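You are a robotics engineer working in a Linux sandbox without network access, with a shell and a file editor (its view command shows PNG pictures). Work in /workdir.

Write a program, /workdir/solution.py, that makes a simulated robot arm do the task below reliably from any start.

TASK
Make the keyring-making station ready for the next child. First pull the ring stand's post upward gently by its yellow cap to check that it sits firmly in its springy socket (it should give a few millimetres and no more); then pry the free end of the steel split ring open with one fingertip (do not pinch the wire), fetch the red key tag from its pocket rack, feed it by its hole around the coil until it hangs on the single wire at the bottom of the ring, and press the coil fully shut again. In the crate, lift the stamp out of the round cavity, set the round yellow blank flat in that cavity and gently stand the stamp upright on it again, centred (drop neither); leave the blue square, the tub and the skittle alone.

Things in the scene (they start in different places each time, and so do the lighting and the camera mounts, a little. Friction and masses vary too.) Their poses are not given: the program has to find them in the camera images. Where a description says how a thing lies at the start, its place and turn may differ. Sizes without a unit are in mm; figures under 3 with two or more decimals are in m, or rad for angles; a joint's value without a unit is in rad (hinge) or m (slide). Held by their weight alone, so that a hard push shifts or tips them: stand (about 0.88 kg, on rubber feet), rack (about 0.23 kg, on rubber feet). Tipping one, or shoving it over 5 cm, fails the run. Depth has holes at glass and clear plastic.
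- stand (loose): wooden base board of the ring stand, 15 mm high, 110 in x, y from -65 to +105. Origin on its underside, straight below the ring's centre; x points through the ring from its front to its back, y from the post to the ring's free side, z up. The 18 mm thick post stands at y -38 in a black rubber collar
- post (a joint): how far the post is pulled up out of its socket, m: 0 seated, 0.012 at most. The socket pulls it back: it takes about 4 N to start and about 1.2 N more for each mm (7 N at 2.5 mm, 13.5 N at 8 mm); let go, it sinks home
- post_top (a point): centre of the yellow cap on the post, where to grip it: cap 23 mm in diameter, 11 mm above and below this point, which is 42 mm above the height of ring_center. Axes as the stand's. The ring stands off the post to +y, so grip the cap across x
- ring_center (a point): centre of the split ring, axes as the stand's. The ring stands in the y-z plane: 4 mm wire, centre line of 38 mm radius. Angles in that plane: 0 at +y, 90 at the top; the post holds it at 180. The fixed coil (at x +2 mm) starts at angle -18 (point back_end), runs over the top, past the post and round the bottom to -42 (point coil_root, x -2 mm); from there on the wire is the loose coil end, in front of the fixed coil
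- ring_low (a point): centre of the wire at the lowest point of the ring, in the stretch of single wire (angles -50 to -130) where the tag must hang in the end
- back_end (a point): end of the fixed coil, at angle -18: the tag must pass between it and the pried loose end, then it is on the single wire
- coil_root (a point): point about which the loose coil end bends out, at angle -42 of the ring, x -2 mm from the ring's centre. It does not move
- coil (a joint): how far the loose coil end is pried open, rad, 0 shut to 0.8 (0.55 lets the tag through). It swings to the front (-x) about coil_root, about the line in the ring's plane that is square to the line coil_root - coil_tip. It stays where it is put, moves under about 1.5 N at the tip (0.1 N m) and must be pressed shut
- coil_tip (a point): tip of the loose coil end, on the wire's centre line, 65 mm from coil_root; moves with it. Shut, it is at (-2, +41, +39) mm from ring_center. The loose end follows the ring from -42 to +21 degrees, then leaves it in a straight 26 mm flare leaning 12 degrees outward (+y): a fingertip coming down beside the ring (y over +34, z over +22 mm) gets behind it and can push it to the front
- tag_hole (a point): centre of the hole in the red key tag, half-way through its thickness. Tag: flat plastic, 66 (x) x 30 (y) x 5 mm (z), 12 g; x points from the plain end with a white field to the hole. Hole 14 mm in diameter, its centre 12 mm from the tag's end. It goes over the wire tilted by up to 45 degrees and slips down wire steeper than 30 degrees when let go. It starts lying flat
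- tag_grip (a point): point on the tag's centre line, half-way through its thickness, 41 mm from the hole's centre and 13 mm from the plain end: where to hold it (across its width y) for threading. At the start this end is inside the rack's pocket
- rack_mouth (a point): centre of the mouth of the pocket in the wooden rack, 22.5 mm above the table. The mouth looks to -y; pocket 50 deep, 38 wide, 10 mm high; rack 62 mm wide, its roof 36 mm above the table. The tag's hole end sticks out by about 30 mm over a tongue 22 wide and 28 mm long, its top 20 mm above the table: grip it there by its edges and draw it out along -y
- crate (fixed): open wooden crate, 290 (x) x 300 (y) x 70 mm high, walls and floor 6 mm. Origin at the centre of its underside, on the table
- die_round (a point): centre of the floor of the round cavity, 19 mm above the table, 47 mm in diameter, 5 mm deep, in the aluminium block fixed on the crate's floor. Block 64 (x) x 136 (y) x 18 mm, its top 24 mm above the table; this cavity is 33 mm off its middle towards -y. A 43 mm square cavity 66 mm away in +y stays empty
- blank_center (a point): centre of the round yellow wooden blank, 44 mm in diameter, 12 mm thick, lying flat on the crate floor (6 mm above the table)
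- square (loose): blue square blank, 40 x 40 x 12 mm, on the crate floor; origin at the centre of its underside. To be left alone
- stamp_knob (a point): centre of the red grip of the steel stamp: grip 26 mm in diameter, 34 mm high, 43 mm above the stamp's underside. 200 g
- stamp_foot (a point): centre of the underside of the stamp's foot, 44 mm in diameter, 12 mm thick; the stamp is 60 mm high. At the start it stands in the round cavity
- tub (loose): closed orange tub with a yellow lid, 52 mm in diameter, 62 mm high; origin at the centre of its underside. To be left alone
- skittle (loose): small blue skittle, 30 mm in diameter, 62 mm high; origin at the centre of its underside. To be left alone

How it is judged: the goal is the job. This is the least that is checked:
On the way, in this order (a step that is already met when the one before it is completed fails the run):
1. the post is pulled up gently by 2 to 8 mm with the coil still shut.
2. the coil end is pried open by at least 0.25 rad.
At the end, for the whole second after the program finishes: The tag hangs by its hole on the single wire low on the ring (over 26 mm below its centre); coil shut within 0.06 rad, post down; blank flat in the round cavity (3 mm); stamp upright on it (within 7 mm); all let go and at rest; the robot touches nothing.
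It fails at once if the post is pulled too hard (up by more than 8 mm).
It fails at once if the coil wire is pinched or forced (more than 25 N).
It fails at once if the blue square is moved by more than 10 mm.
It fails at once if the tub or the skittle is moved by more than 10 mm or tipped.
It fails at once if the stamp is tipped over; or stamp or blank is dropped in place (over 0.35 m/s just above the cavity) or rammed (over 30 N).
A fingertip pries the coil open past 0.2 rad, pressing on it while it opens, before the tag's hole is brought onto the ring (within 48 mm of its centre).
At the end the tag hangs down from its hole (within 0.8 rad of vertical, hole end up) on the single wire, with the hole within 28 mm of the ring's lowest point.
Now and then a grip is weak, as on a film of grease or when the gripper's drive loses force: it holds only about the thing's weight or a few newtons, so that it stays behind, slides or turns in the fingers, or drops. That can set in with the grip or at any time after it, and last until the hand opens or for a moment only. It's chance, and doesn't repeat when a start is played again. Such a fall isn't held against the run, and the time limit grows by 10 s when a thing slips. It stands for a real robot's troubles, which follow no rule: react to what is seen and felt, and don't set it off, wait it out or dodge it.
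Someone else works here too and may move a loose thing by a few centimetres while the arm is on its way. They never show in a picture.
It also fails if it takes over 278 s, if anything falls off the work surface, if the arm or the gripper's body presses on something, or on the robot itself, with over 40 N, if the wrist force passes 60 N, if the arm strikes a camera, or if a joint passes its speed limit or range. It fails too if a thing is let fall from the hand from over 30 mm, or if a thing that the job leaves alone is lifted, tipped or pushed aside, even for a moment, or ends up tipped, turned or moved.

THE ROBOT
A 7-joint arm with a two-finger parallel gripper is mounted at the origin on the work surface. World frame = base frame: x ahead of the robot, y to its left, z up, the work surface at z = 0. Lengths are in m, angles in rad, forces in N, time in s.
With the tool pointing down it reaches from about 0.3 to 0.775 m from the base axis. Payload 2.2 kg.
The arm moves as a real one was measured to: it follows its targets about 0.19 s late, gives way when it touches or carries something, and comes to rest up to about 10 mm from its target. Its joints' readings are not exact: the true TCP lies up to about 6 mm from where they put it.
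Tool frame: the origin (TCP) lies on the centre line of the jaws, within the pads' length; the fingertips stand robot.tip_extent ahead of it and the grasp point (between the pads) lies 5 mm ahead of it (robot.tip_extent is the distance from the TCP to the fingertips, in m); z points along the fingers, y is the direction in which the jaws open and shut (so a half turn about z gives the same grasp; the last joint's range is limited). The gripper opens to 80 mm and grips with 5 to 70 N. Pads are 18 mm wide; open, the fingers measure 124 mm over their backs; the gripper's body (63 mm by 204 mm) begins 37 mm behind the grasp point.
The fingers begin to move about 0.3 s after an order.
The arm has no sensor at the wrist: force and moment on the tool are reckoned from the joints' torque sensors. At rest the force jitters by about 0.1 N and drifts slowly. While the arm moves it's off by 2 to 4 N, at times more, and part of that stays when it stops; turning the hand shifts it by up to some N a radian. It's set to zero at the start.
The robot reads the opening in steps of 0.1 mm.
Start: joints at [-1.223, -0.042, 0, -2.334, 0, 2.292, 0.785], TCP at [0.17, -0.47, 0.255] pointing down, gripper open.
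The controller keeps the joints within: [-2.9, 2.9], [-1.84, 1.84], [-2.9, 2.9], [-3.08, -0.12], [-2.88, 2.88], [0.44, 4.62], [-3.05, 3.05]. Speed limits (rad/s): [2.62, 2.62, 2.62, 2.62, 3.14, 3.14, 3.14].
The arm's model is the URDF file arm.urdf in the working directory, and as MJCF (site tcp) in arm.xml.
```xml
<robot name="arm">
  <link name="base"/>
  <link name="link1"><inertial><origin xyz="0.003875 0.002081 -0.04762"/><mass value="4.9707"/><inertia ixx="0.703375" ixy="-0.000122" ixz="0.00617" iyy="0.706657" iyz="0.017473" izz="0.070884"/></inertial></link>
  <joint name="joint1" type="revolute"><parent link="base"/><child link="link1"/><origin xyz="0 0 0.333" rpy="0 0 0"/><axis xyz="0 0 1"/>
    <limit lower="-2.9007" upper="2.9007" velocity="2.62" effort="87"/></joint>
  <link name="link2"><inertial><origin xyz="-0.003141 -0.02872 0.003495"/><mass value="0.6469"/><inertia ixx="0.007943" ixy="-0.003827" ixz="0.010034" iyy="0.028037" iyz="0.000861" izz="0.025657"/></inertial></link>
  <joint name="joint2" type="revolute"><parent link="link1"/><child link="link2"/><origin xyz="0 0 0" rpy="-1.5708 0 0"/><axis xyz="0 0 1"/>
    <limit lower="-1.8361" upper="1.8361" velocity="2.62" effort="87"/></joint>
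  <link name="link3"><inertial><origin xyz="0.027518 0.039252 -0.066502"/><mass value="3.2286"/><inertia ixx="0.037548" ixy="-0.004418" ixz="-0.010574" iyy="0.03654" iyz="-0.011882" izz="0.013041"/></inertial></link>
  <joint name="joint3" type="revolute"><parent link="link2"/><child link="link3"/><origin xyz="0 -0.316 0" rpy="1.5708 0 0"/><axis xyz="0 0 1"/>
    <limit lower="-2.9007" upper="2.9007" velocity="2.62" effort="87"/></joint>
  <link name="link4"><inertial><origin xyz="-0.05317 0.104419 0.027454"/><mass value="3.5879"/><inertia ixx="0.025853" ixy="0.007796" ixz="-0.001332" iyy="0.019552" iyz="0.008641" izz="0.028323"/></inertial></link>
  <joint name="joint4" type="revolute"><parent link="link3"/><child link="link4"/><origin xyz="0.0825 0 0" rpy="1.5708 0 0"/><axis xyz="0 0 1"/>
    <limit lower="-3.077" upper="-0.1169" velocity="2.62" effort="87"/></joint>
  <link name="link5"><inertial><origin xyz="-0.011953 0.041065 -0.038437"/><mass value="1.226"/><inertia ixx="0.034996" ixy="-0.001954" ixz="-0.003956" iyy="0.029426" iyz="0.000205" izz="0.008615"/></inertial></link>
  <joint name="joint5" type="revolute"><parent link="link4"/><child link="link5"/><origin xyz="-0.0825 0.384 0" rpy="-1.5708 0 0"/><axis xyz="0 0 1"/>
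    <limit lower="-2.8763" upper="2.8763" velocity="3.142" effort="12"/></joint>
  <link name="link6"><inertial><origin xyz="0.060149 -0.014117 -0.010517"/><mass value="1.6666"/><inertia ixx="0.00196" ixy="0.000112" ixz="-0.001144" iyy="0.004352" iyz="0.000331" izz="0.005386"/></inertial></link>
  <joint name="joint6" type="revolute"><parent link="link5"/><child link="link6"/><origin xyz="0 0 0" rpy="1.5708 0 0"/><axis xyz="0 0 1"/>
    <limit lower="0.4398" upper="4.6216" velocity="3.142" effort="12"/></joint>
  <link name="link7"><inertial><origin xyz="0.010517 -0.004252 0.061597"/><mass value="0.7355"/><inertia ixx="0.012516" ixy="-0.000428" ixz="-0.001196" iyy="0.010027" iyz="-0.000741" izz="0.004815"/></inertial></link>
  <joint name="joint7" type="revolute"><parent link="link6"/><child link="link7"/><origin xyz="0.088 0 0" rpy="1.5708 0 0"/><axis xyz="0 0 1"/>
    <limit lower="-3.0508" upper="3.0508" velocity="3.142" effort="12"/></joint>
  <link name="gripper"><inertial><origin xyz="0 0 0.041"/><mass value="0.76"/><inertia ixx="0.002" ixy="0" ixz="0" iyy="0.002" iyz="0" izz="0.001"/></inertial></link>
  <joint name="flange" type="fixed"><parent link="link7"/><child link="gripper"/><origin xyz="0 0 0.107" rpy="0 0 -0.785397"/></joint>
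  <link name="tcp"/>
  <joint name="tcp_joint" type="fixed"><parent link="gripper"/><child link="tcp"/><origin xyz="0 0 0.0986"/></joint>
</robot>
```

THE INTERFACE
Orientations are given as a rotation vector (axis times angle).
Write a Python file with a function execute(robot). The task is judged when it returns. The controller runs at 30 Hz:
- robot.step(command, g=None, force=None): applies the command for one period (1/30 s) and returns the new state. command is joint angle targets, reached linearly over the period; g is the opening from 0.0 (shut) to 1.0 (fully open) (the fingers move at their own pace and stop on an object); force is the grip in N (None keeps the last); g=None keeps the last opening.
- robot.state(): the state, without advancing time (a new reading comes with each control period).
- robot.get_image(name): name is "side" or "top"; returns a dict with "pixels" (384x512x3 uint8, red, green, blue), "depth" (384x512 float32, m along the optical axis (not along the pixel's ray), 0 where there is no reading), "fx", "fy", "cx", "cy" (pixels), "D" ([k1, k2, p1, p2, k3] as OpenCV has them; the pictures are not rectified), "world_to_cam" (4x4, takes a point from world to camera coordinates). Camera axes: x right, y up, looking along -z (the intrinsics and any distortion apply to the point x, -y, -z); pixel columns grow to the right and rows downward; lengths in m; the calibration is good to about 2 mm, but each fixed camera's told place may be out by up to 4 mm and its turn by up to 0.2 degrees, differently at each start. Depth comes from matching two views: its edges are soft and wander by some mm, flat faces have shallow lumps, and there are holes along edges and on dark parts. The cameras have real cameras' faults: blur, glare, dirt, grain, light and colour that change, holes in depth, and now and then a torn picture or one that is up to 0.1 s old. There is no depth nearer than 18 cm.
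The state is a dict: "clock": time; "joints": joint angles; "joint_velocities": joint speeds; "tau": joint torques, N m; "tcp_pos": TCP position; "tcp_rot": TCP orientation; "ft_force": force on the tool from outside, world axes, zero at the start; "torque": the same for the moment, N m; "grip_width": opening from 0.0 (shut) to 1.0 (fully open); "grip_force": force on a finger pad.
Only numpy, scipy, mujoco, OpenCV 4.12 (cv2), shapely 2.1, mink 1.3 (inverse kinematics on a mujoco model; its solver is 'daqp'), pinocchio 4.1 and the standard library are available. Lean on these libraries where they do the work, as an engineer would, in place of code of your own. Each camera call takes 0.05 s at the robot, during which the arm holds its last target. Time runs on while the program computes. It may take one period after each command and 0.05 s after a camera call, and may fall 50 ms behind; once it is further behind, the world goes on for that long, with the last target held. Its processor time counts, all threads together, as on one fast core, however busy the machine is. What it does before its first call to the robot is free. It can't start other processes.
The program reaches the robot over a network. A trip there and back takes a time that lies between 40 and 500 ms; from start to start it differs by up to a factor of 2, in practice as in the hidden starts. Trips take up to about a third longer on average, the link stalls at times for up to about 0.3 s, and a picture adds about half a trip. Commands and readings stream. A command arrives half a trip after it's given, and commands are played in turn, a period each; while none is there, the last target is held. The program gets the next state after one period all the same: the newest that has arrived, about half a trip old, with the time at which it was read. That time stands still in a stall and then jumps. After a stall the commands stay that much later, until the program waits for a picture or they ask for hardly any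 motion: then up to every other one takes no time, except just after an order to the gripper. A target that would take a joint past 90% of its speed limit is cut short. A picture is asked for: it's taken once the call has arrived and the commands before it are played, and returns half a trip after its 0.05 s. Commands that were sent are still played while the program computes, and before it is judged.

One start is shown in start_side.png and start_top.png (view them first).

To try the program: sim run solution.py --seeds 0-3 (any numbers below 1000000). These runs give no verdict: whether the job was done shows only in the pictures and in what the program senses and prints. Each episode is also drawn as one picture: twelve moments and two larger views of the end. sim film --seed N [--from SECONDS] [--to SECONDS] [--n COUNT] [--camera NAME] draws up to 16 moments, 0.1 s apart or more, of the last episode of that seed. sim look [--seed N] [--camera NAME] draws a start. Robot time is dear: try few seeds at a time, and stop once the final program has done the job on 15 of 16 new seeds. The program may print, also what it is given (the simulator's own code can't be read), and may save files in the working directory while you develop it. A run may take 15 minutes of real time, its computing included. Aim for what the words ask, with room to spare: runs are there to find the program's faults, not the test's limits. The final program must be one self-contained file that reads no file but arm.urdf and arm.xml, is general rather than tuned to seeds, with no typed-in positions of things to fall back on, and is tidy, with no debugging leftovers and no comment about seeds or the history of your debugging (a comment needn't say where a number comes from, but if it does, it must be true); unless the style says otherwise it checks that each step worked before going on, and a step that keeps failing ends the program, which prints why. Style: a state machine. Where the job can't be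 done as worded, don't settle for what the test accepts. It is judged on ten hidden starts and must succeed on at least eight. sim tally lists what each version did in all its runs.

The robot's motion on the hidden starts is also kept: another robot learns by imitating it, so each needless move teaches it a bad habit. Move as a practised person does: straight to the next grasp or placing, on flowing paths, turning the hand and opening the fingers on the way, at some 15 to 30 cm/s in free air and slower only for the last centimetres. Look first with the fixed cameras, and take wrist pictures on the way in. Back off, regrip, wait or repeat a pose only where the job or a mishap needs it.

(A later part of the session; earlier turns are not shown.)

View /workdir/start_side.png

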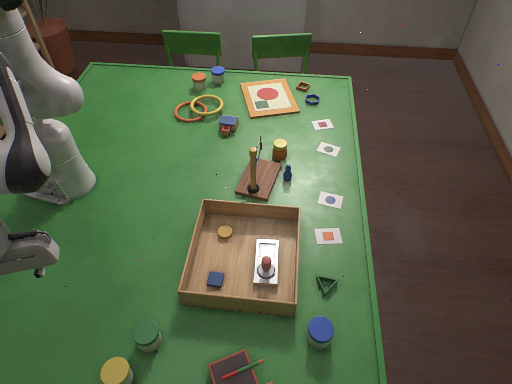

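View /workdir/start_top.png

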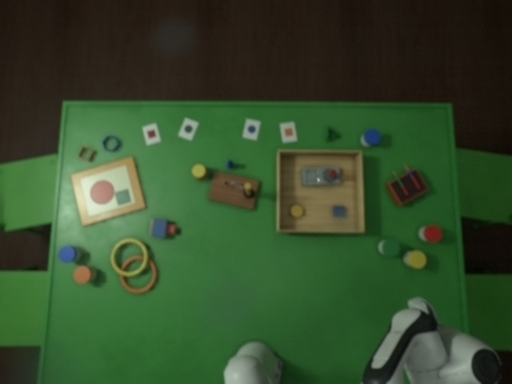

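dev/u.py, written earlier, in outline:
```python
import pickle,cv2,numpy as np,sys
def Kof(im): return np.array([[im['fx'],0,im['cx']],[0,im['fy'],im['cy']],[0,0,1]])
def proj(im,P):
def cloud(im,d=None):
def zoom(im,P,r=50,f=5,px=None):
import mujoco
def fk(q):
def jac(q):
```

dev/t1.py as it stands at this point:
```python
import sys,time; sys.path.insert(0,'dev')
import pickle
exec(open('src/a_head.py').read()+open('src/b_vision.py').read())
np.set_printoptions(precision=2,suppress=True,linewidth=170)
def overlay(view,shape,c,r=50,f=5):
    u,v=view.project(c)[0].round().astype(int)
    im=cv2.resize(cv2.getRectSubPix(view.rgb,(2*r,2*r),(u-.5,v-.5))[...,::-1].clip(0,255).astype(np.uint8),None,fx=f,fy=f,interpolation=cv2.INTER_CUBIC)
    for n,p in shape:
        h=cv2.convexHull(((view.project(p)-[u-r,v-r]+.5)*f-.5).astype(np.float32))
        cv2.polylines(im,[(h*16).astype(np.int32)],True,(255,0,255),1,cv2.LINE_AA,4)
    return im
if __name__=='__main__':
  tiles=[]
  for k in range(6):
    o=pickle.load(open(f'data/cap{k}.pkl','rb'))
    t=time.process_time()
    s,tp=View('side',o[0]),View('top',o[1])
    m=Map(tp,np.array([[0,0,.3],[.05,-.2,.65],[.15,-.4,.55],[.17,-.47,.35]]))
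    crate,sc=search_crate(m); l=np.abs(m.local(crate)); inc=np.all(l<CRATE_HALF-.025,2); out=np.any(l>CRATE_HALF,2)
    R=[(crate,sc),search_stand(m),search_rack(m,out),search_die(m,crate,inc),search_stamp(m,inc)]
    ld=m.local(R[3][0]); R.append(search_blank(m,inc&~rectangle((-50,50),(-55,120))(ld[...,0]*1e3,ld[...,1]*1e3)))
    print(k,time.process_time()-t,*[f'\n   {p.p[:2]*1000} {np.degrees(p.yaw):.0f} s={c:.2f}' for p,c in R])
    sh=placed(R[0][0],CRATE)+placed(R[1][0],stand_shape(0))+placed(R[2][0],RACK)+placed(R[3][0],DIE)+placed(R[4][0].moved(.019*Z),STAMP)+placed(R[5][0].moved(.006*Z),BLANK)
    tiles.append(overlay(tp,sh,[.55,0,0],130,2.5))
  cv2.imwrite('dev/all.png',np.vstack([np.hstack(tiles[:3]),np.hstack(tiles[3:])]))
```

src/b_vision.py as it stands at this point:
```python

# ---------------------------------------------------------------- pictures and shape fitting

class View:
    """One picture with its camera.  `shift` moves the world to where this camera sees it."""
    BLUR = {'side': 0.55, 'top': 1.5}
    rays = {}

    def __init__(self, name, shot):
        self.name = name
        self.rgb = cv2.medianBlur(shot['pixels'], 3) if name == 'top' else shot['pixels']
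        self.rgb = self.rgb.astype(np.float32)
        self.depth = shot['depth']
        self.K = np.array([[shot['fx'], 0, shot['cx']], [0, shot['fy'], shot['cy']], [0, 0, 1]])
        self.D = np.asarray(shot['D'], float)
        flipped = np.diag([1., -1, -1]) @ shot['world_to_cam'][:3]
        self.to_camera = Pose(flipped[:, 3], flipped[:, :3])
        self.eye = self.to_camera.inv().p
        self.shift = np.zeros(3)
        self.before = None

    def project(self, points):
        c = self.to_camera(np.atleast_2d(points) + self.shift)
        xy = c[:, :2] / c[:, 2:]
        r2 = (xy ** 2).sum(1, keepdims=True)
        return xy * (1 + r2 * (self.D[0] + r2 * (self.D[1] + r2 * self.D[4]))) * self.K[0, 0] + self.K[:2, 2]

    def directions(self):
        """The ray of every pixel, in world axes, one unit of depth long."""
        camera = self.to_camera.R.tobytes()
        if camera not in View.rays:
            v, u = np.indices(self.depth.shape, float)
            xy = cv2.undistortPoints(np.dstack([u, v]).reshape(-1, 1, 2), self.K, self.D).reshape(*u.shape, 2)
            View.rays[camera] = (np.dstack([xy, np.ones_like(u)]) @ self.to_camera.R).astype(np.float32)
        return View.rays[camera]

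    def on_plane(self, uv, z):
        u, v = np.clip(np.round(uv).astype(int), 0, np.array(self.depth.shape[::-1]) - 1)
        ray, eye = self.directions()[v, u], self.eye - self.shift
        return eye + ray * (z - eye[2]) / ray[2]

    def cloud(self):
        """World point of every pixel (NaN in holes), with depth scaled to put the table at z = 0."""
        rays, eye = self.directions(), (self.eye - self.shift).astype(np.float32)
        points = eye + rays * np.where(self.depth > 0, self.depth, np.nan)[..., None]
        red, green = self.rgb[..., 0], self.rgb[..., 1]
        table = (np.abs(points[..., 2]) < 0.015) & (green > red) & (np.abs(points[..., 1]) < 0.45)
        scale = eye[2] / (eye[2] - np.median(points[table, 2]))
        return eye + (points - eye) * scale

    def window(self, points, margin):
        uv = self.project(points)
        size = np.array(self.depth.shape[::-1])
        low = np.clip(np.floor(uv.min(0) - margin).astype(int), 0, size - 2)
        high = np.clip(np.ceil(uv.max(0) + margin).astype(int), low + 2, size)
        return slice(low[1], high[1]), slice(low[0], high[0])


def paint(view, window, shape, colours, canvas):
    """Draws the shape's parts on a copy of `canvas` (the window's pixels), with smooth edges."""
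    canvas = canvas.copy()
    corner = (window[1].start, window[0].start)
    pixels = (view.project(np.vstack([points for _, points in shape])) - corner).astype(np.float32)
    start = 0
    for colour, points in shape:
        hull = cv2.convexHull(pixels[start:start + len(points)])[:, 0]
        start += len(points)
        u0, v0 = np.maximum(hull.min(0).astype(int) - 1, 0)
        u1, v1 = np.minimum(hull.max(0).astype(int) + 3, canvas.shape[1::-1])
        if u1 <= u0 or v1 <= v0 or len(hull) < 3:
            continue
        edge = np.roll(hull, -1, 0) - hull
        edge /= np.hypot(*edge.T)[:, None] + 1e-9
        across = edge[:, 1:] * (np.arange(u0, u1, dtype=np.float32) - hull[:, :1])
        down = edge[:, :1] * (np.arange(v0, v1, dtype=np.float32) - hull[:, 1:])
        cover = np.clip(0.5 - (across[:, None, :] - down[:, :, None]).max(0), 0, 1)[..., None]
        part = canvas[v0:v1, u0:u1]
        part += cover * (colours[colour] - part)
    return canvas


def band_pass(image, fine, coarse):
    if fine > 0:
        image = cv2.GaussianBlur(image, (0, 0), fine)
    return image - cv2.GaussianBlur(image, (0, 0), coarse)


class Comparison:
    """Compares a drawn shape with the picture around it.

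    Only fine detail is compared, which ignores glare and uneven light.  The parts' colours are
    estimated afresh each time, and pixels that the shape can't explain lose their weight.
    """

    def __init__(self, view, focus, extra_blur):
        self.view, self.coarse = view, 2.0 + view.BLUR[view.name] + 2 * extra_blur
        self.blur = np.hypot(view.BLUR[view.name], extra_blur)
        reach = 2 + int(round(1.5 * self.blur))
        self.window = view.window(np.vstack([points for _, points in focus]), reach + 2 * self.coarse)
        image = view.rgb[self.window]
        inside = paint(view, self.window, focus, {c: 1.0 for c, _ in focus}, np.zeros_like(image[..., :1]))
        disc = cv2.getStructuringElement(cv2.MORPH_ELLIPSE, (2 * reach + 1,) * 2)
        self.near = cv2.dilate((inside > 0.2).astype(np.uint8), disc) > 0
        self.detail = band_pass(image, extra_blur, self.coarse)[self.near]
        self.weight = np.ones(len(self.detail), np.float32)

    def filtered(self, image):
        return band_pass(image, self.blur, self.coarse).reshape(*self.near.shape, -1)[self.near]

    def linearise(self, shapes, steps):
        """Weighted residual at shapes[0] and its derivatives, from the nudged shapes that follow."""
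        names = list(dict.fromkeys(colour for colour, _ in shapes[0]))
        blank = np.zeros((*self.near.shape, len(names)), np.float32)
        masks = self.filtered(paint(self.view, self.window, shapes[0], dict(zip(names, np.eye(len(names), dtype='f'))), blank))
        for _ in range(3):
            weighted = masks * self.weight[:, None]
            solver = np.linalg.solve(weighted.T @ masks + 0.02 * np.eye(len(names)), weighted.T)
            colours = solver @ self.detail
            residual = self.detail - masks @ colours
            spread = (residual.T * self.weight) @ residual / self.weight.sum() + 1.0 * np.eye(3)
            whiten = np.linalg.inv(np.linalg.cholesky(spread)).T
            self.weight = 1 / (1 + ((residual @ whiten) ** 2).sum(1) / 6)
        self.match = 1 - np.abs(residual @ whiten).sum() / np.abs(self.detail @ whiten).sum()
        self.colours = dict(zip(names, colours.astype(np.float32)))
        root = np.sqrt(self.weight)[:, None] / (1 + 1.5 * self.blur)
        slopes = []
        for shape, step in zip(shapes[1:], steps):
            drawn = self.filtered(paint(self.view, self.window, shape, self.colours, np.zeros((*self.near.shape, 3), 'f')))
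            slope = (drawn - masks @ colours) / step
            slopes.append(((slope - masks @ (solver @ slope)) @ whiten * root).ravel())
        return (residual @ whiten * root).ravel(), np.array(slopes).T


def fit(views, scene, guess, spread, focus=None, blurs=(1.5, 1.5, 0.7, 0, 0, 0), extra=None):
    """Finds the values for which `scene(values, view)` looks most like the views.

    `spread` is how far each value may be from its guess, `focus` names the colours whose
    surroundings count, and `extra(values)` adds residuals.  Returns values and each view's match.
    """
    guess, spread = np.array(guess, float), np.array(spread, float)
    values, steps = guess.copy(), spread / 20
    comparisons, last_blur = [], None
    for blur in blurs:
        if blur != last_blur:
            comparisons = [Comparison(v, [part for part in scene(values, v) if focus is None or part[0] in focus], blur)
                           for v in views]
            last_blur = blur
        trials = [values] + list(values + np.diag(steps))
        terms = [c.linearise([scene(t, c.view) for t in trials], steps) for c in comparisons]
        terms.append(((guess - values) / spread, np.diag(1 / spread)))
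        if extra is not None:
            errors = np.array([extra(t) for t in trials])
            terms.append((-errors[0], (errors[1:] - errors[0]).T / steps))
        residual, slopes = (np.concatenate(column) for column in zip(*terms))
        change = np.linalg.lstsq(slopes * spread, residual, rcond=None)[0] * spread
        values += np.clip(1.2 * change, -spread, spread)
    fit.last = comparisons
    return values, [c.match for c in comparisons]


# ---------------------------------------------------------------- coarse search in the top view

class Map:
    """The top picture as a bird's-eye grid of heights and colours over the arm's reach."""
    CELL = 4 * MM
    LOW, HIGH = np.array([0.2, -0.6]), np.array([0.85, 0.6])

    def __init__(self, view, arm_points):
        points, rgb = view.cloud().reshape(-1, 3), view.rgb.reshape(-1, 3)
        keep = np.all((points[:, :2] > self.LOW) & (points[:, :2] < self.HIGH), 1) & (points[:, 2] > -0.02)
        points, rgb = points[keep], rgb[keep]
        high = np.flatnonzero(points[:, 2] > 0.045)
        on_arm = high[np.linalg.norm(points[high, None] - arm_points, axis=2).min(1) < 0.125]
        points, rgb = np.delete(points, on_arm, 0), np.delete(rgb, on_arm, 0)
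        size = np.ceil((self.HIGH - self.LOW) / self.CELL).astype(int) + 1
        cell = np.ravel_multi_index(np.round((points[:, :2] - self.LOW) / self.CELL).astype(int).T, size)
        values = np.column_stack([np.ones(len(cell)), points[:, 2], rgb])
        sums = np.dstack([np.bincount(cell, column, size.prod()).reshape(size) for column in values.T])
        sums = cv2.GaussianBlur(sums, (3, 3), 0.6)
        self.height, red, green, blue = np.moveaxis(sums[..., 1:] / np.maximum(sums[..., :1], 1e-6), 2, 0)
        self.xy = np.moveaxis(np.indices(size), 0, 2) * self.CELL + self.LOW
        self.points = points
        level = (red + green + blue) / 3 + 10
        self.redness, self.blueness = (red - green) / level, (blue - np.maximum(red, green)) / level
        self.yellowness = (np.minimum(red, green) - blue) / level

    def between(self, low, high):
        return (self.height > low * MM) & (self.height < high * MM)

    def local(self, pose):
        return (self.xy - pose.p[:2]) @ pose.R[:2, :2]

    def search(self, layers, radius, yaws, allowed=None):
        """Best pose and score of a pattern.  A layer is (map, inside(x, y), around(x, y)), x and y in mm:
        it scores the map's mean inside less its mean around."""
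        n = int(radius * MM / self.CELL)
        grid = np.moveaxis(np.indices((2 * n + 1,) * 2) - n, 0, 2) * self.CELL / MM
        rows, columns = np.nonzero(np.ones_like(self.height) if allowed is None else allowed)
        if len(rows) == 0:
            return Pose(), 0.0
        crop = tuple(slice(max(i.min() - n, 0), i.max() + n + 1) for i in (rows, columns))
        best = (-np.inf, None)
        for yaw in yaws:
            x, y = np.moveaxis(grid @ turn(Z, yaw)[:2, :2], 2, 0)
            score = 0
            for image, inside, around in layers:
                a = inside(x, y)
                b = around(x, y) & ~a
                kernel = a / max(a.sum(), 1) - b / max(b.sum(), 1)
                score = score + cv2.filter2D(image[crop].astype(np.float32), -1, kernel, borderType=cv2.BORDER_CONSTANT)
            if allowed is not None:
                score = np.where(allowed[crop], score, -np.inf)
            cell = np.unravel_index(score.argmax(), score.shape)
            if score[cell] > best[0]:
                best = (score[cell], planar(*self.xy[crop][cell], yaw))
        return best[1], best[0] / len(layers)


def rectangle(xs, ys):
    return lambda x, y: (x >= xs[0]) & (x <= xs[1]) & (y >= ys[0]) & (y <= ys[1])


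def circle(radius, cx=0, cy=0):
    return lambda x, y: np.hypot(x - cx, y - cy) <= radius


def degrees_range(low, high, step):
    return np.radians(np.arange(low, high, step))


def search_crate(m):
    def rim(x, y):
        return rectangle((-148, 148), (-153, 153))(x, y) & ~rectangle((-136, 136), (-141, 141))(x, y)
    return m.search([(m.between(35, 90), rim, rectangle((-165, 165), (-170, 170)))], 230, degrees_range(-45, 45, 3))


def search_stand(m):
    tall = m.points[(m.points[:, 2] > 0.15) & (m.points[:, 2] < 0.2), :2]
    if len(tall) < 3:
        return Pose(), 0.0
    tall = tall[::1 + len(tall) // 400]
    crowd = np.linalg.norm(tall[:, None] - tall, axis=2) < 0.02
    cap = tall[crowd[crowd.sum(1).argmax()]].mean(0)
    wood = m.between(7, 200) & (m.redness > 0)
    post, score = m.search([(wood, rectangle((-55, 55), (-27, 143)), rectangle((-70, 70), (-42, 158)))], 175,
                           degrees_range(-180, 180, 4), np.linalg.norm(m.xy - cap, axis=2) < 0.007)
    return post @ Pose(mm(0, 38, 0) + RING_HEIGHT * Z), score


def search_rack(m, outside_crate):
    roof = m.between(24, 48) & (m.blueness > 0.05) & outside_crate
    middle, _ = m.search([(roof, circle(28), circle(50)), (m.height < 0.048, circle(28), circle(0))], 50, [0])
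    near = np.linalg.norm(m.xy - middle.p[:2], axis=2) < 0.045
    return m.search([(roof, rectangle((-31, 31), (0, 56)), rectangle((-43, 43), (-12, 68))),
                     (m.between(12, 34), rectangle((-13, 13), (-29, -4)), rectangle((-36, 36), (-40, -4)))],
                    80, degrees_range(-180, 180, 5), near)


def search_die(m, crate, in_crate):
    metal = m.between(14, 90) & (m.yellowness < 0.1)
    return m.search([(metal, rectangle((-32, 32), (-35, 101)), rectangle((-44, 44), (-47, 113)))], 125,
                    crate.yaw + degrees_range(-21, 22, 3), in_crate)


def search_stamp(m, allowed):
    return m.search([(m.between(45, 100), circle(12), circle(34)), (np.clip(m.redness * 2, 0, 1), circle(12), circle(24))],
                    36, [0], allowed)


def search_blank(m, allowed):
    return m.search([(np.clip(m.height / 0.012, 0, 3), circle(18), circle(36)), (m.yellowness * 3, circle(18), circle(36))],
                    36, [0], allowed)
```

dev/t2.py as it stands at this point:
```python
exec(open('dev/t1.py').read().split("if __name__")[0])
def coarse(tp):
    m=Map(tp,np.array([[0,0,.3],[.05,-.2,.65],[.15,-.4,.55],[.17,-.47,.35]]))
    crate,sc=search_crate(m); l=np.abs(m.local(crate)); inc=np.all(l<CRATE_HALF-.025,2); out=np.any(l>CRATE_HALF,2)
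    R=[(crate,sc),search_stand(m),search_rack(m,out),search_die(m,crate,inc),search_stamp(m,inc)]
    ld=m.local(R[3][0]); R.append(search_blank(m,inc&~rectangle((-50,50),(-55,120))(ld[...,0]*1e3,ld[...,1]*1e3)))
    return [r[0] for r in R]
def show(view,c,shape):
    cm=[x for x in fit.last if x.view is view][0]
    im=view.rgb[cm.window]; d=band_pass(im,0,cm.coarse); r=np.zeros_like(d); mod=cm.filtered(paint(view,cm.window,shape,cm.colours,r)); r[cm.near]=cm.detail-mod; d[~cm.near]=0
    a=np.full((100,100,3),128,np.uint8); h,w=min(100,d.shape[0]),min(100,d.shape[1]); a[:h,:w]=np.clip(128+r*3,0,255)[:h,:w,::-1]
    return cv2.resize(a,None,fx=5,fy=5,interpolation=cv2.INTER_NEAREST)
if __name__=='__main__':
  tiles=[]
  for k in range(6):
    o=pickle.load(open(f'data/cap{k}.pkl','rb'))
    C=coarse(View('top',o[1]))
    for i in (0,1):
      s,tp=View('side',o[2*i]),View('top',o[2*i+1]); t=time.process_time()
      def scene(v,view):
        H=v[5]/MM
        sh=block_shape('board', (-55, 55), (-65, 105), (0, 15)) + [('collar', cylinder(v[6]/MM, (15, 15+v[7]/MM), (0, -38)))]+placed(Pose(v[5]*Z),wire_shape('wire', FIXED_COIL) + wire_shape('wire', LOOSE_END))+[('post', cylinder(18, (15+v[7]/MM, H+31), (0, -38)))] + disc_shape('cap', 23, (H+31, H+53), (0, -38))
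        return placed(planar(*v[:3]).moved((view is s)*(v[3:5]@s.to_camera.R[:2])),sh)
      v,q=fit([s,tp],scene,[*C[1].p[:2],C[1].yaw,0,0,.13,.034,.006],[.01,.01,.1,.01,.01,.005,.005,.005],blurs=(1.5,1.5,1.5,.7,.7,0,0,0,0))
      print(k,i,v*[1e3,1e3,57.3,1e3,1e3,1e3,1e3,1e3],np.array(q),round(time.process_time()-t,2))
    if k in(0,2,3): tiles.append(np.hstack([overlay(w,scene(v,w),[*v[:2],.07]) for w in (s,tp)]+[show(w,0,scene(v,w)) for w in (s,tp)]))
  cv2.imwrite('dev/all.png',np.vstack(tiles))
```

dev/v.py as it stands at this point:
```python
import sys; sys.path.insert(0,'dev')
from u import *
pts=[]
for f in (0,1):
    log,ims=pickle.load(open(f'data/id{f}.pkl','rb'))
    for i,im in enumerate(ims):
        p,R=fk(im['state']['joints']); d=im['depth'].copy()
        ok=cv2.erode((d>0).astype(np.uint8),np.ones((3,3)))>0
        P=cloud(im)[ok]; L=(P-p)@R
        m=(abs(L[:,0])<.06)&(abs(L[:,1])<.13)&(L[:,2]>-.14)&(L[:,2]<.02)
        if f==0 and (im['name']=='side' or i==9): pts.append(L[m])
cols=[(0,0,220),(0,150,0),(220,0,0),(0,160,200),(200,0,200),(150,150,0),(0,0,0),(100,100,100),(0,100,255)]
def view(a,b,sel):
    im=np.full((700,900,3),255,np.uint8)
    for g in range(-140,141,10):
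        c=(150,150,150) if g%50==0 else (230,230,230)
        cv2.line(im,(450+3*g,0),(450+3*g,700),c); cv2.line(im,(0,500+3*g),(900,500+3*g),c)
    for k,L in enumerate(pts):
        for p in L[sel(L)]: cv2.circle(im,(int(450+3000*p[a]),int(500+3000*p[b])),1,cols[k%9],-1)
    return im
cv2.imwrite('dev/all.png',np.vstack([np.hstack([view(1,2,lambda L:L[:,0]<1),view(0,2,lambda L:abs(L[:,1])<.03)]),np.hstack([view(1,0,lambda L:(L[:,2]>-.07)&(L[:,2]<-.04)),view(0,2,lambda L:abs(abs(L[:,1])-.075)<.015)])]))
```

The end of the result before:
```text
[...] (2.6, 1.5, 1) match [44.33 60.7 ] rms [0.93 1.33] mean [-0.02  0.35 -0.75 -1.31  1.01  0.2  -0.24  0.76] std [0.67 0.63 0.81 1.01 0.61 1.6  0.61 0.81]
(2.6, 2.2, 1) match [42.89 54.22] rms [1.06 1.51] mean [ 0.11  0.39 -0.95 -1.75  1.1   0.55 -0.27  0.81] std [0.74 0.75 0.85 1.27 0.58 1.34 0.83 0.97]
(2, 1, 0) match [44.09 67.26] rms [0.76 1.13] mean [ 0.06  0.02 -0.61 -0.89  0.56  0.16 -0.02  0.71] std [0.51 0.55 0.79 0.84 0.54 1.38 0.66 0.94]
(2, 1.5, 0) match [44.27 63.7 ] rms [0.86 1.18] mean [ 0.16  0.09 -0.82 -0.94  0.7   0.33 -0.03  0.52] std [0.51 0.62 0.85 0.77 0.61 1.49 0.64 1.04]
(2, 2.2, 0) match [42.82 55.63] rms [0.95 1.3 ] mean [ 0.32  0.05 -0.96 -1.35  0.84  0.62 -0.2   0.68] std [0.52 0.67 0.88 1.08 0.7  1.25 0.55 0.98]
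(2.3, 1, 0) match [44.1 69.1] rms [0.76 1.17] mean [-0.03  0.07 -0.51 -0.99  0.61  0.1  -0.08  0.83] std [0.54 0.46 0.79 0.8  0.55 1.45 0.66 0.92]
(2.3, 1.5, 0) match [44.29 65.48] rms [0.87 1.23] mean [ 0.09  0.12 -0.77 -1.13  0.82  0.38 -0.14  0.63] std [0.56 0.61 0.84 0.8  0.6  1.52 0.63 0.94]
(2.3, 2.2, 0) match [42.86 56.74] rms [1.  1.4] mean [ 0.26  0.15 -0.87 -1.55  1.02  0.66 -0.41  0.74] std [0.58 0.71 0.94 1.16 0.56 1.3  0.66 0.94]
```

```bash
cd /workdir; python - <<'E'
s=open('src/b_vision.py').read()
s=s.replace("{'side': 0.55, 'top': 1.5}","{'side': 0.5, 'top': 2.2}")
s=s.replace("""        self.rgb = cv2.medianBlur(shot['pixels'], 3) if name == 'top' else shot['pixels']
        self.rgb = self.rgb.astype(np.float32)
""","""        self.rgb = shot['pixels'].astype(np.float32)
""")
a=s.index("class Comparison"); b=s.index("# ---------------------------------------------------------------- coarse search")
s=s[:a]+'''class Comparison:
    """Compares a drawn shape with the picture around it.

    Only fine detail is compared, which ignores glare and uneven light.  The parts' colours are
    estimated afresh each time, and pixels that the shape can't explain lose their weight.
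    With `backdrop`, the shape is drawn over the first picture of the scene, and parts whose
    colour is None stand for things in that picture which hide the shape.
    """

    def __init__(self, view, focus, extra_blur, backdrop):
        self.view, self.extra_blur = view, extra_blur
        self.coarse = 2.0 + view.BLUR[view.name] + 2 * extra_blur
        reach = 2 + int(round(1.5 * np.hypot(view.BLUR[view.name], extra_blur)))
        self.window = view.window(np.vstack([points for _, points in focus]), reach + 2 * self.coarse)
        image = view.rgb[self.window]
        inside = paint(view, self.window, focus, {colour: 1.0 for colour, _ in focus}, 1)
        disc = cv2.getStructuringElement(cv2.MORPH_ELLIPSE, (2 * reach + 1,) * 2)
        self.near = cv2.dilate((inside > 0.2).astype(np.uint8), disc) > 0
        self.backdrop = view.backdrop()[self.window] if backdrop else np.zeros_like(image)
        self.detail = self.band_pass(image)
        self.weight = np.ones(len(self.detail), np.float32)
        self.match = 0.0

    def band_pass(self, image):
        if self.extra_blur > 0:
            image = cv2.GaussianBlur(image, (0, 0), self.extra_blur)
        return (image - cv2.GaussianBlur(image, (0, 0), self.coarse)).reshape(*self.near.shape, -1)[self.near]

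    def draw(self, shape, colours):
        """Detail of the shape in these colours, and of the backdrop that it leaves free."""
        channels = len(next(iter(colours.values()))) + 1
        palette = {name: np.append(colour, 1).astype('f') for name, colour in colours.items()}
        image = paint(self.view, self.window, shape, palette | {None: 0.0}, channels)
        image = cv2.GaussianBlur(image, (0, 0), self.view.BLUR[self.view.name])
        return self.band_pass(image[..., :-1]), self.band_pass((1 - image[..., -1:]) * self.backdrop)

    def linearise(self, shapes, steps):
        """Weighted residual at shapes[0] and its derivatives, from the nudged shapes that follow."""
        names = list(dict.fromkeys(colour for colour, _ in shapes[0] if colour))
        masks, behind = self.draw(shapes[0], dict(zip(names, np.eye(len(names)))))
        for _ in range(3):
            weighted = masks * self.weight[:, None]
            solver = np.linalg.solve(weighted.T @ masks + 0.02 * np.eye(len(names)), weighted.T)
            colours = solver @ (self.detail - behind)
            drawn = masks @ colours + behind
            residual = self.detail - drawn
            scatter = (residual.T * self.weight) @ residual / (self.weight.sum() + 1) + np.eye(3)
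            whiten = np.linalg.inv(np.linalg.cholesky(scatter)).T
            self.weight = 1 / (1 + ((residual @ whiten) ** 2).sum(1) / 6)
        unexplained = self.detail - self.band_pass(self.backdrop)
        self.match = 1 - np.abs(residual @ whiten).sum() / (np.abs(unexplained @ whiten).sum() + 1)
        self.colours = dict(zip(names, colours))
        root = np.sqrt(self.weight)[:, None] / (1 + 1.5 * np.hypot(self.view.BLUR[self.view.name], self.extra_blur))
        slopes = []
        for shape, step in zip(shapes[1:], steps):
            slope = (sum(self.draw(shape, self.colours)) - drawn) / step
            slopes.append(((slope - masks @ (solver @ slope)) @ whiten * root).ravel())
        return (residual @ whiten * root).ravel(), np.array(slopes).T


def fit(views, scene, guess, spread, focus=None, blurs=(1.5, 1.5, 0.7, 0, 0, 0), backdrop=False, extra=None):
    """Finds the values for which `scene(values, view)` looks most like the views.

    `spread` is how far each value may be from its guess, `focus` names the colours whose
    surroundings count, and `extra(values)` adds residuals.  Returns values and each view's match.
    """
    guess, spread = np.array(guess, float), np.array(spread, float)
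    values, steps = guess.copy(), spread / 20
    comparisons, last_blur = [], None
    for blur in blurs:
        if blur != last_blur:
            comparisons = [Comparison(view, [part for part in scene(values, view)
                                             if part[0] and (focus is None or part[0] in focus)], blur, backdrop)
                           for view in views]
            last_blur = blur
        trials = [values] + list(values + np.diag(steps))
        terms = [c.linearise([scene(trial, c.view) for trial in trials], steps) for c in comparisons]
        terms.append(((guess - values) / spread, np.diag(1 / spread)))
        if extra is not None:
            errors = np.array([extra(trial) for trial in trials])
            terms.append((-errors[0], (errors[1:] - errors[0]).T / steps))
        residual, slopes = (np.concatenate(column) for column in zip(*terms))
        change = np.linalg.lstsq(slopes * spread, residual, rcond=None)[0] * spread
        values += np.clip(1.2 * change, -spread, spread)
    return values, [c.match for c in comparisons]


'''+s[b:]
a=s.index("def band_pass(image"); b=s.index("class Comparison"); s=s[:a]+s[b:]
s=s.replace('''def paint(view, window, shape, colours, canvas):
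    """Draws the shape's parts on a copy of `canvas` (the window's pixels), with smooth edges."""
    canvas = canvas.copy()
''','''def paint(view, window, shape, colours, channels):
    """Draws the shape's parts as the view's window would show them, with smooth edges."""
    canvas = np.zeros((*view.depth[window].shape, channels), np.float32)
''')
s=s.replace("def __init__(self, name, shot):","def __init__(self, name, shot, first=None):").replace("        self.before = None\n","        self.first = first\n")
s=s.replace('''    def window(self''','''    def backdrop(self):
        """The first picture of the scene, in this picture's light."""
        ratio = (self.rgb[::8, ::8] + 5) / (self.first.rgb[::8, ::8] + 5)
        return self.first.rgb * np.median(ratio.reshape(-1, 3), 0)

    def window(self''')
open('src/b_vision.py','w').write(s)
E
cat > dev/t5.py <<'E'
exec(open('dev/t2.py').read().split("if __name__=='__main__':\n  tiles")[0])
from u import fk
def hand_shape(w,h=18.5,r=6,z0=-32.6,L=100,tt=8,tz=-4,b0=8,b1=24,t1=13):
    out=[]
    a=np.radians([0,30,60,90])
    def slab(ztop):
        P=[]
        for sx in(-1,1):
            for sy in(-1,1):
                for t in a:
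                    for u in a[[0,1,2,3]]:
                        P.append((sx*(h-r+r*np.cos(u)),sy*(L-r+r*np.sin(u)*np.cos(t)),z0-r+r*np.sin(u)*np.sin(t)))
                P+=[(sx*h,sy*(L-r),ztop),(sx*(h-r),sy*L,ztop)]
        return np.array(P)*MM
    for s in(-1,1):
        out+=[('finger',np.vstack([box((-9,9),(s*(w/2+2),s*(w/2+t1)),(tz,)),box((-10.5,10.5),(s*(w/2+b0),s*(w/2+b1)),(-36,))])),('pad',box((-8.7,8.7),(s*w/2,s*(w/2+tt)),(tz,13.6)))]
    return out+[('wrist',box((-h,h),(-L,L),(-130,-60))),('hand',slab(-60))]
if __name__=='__main__':
  tiles=[]
  for f in (0,1):
    log,ims=pickle.load(open(f'data/id{f}.pkl','rb'))
    s0,t0=View('side',ims[0]),View('top',ims[1]); C=coarse(t0)
    sh=lambda v,view:(view is s0)*(v@s0.to_camera.R[:2])
    v,q=fit([s0,t0],lambda v,view: placed(planar(*v[:3],RING_HEIGHT).moved(sh(v[3:5],view)),stand_shape(0)),[*C[1].p[:2],C[1].yaw,0,0],[.01,.01,.1,.01,.01]); shift=sh(v[3:5],s0)
    for i in (2,4,6):
        s=View('side',ims[i],s0); s.shift=shift; st=ims[i]['state']; P=Pose(*fk(st['joints'])); w=st['grip_width']*80
        pts=s.cloud().reshape(-1,3); L=P.inv()(pts)*1e3; m=(abs(L[:,1])<85)&(L[:,2]<-50)&(L[:,2]>-80)&(abs(L[:,0])<35); face=np.median(L[m,0]) 
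        for bd in (0,1):
            v,q=fit([s],lambda v,view: placed(P.moved(v@s.to_camera.R[:2]),hand_shape(w)),[0,0],[.01,.01],focus=('hand','pad','finger'),backdrop=bd)
            print(f,i,bd,v*1e3,q,'face',face,m.sum())
        v,q=fit([s],lambda v,view: placed(P.moved(v[:2]@s.to_camera.R[:2]),hand_shape(w,18.5,v[2],v[3],v[4],*v[5:])),[*v,6,-32.6,100,8,-4,8,24,13],[.01,.01,3,3,3,3,3,3,3,3],focus=('hand','pad','finger'),backdrop=1,blurs=[0]*8); print('     ',v[:2]*1e3,v[2:],q)
        if i>2: tiles.append(np.hstack([overlay(s,sc,P(mm(0,0,-30)),40,12)[240:720] for sc in (placed(P.moved(v[:2]@s.to_camera.R[:2]),hand_shape(w,18.5,*v[2:])),[])]))
  cv2.imwrite('dev/all.png',np.vstack(tiles))
E
export OMP_NUM_THREADS=1 OPENBLAS_NUM_THREADS=1;  python dev/t5.py
```

View /workdir/dev/all.png

```text
0 2 0 [ 2.05 -1.82] [np.float64(0.08788916573359029)] face 11.475128395114332 547
0 2 1 [ 0.84 -2.06] [np.float64(0.618676877970344)] face 11.475128395114332 547
      [ 1.46 -3.93] [  7.99 -29.36  98.91  12.27   2.74  18.67  31.58  13.04] [np.float64(0.65962784891868)]
0 4 0 [ 1.27 -1.5 ] [np.float64(0.08531138907278735)] face 11.187004441916656 545
0 4 1 [ 1.21 -2.4 ] [np.float64(0.6090713986338974)] face 11.187004441916656 545
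      [ 1.41 -5.69] [  8.53 -27.21  99.42  11.48   2.51  18.14  31.64  13.83] [np.float64(0.647325241035589)]
0 6 0 [-0.24 -2.57] [np.float64(0.11267620097909448)] face 10.754959531945719 380
0 6 1 [ 0.03 -1.98] [np.float64(0.6657928829969156)] face 10.754959531945719 380
      [ 0.35 -4.34] [  6.98 -29.46  98.99  11.54  -0.66  11.09  31.37  16.91] [np.float64(0.6915703081281264)]
1 2 0 [-1.7   1.08] [np.float64(0.11223468872847442)] face 13.84567349620941 575
1 2 1 [-2.94  0.66] [np.float64(0.6548978003871245)] face 13.84567349620941 575
      [-3.14 -1.51] [  7.17 -29.21  98.98  13.57  -0.19  15.65  29.99  16.07] [np.float64(0.6992712545613576)]
1 4 0 [-2.75  0.68] [np.float64(0.1346453004975523)] face 13.838182748580257 567
1 4 1 [-3.    0.34] [np.float64(0.6438328742579419)] face 13.838182748580257 567
      [-3.18 -1.44] [  8.91 -28.65  99.14  13.83  -1.48  13.8   30.18  16.76] [np.float64(0.6898968649960731)]
1 6 0 [-1.83  2.28] [np.float64(0.09652578531736389)] face 15.529798519269944 414
1 6 1 [-2.84  2.67] [np.float64(0.6737022912001775)] face 15.529798519269944 414
      [-2.69  0.6 ] [  2.3  -32.27  97.38  10.47   2.95  15.85  31.59  14.26] [np.float64(0.7206156757084068)]
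```

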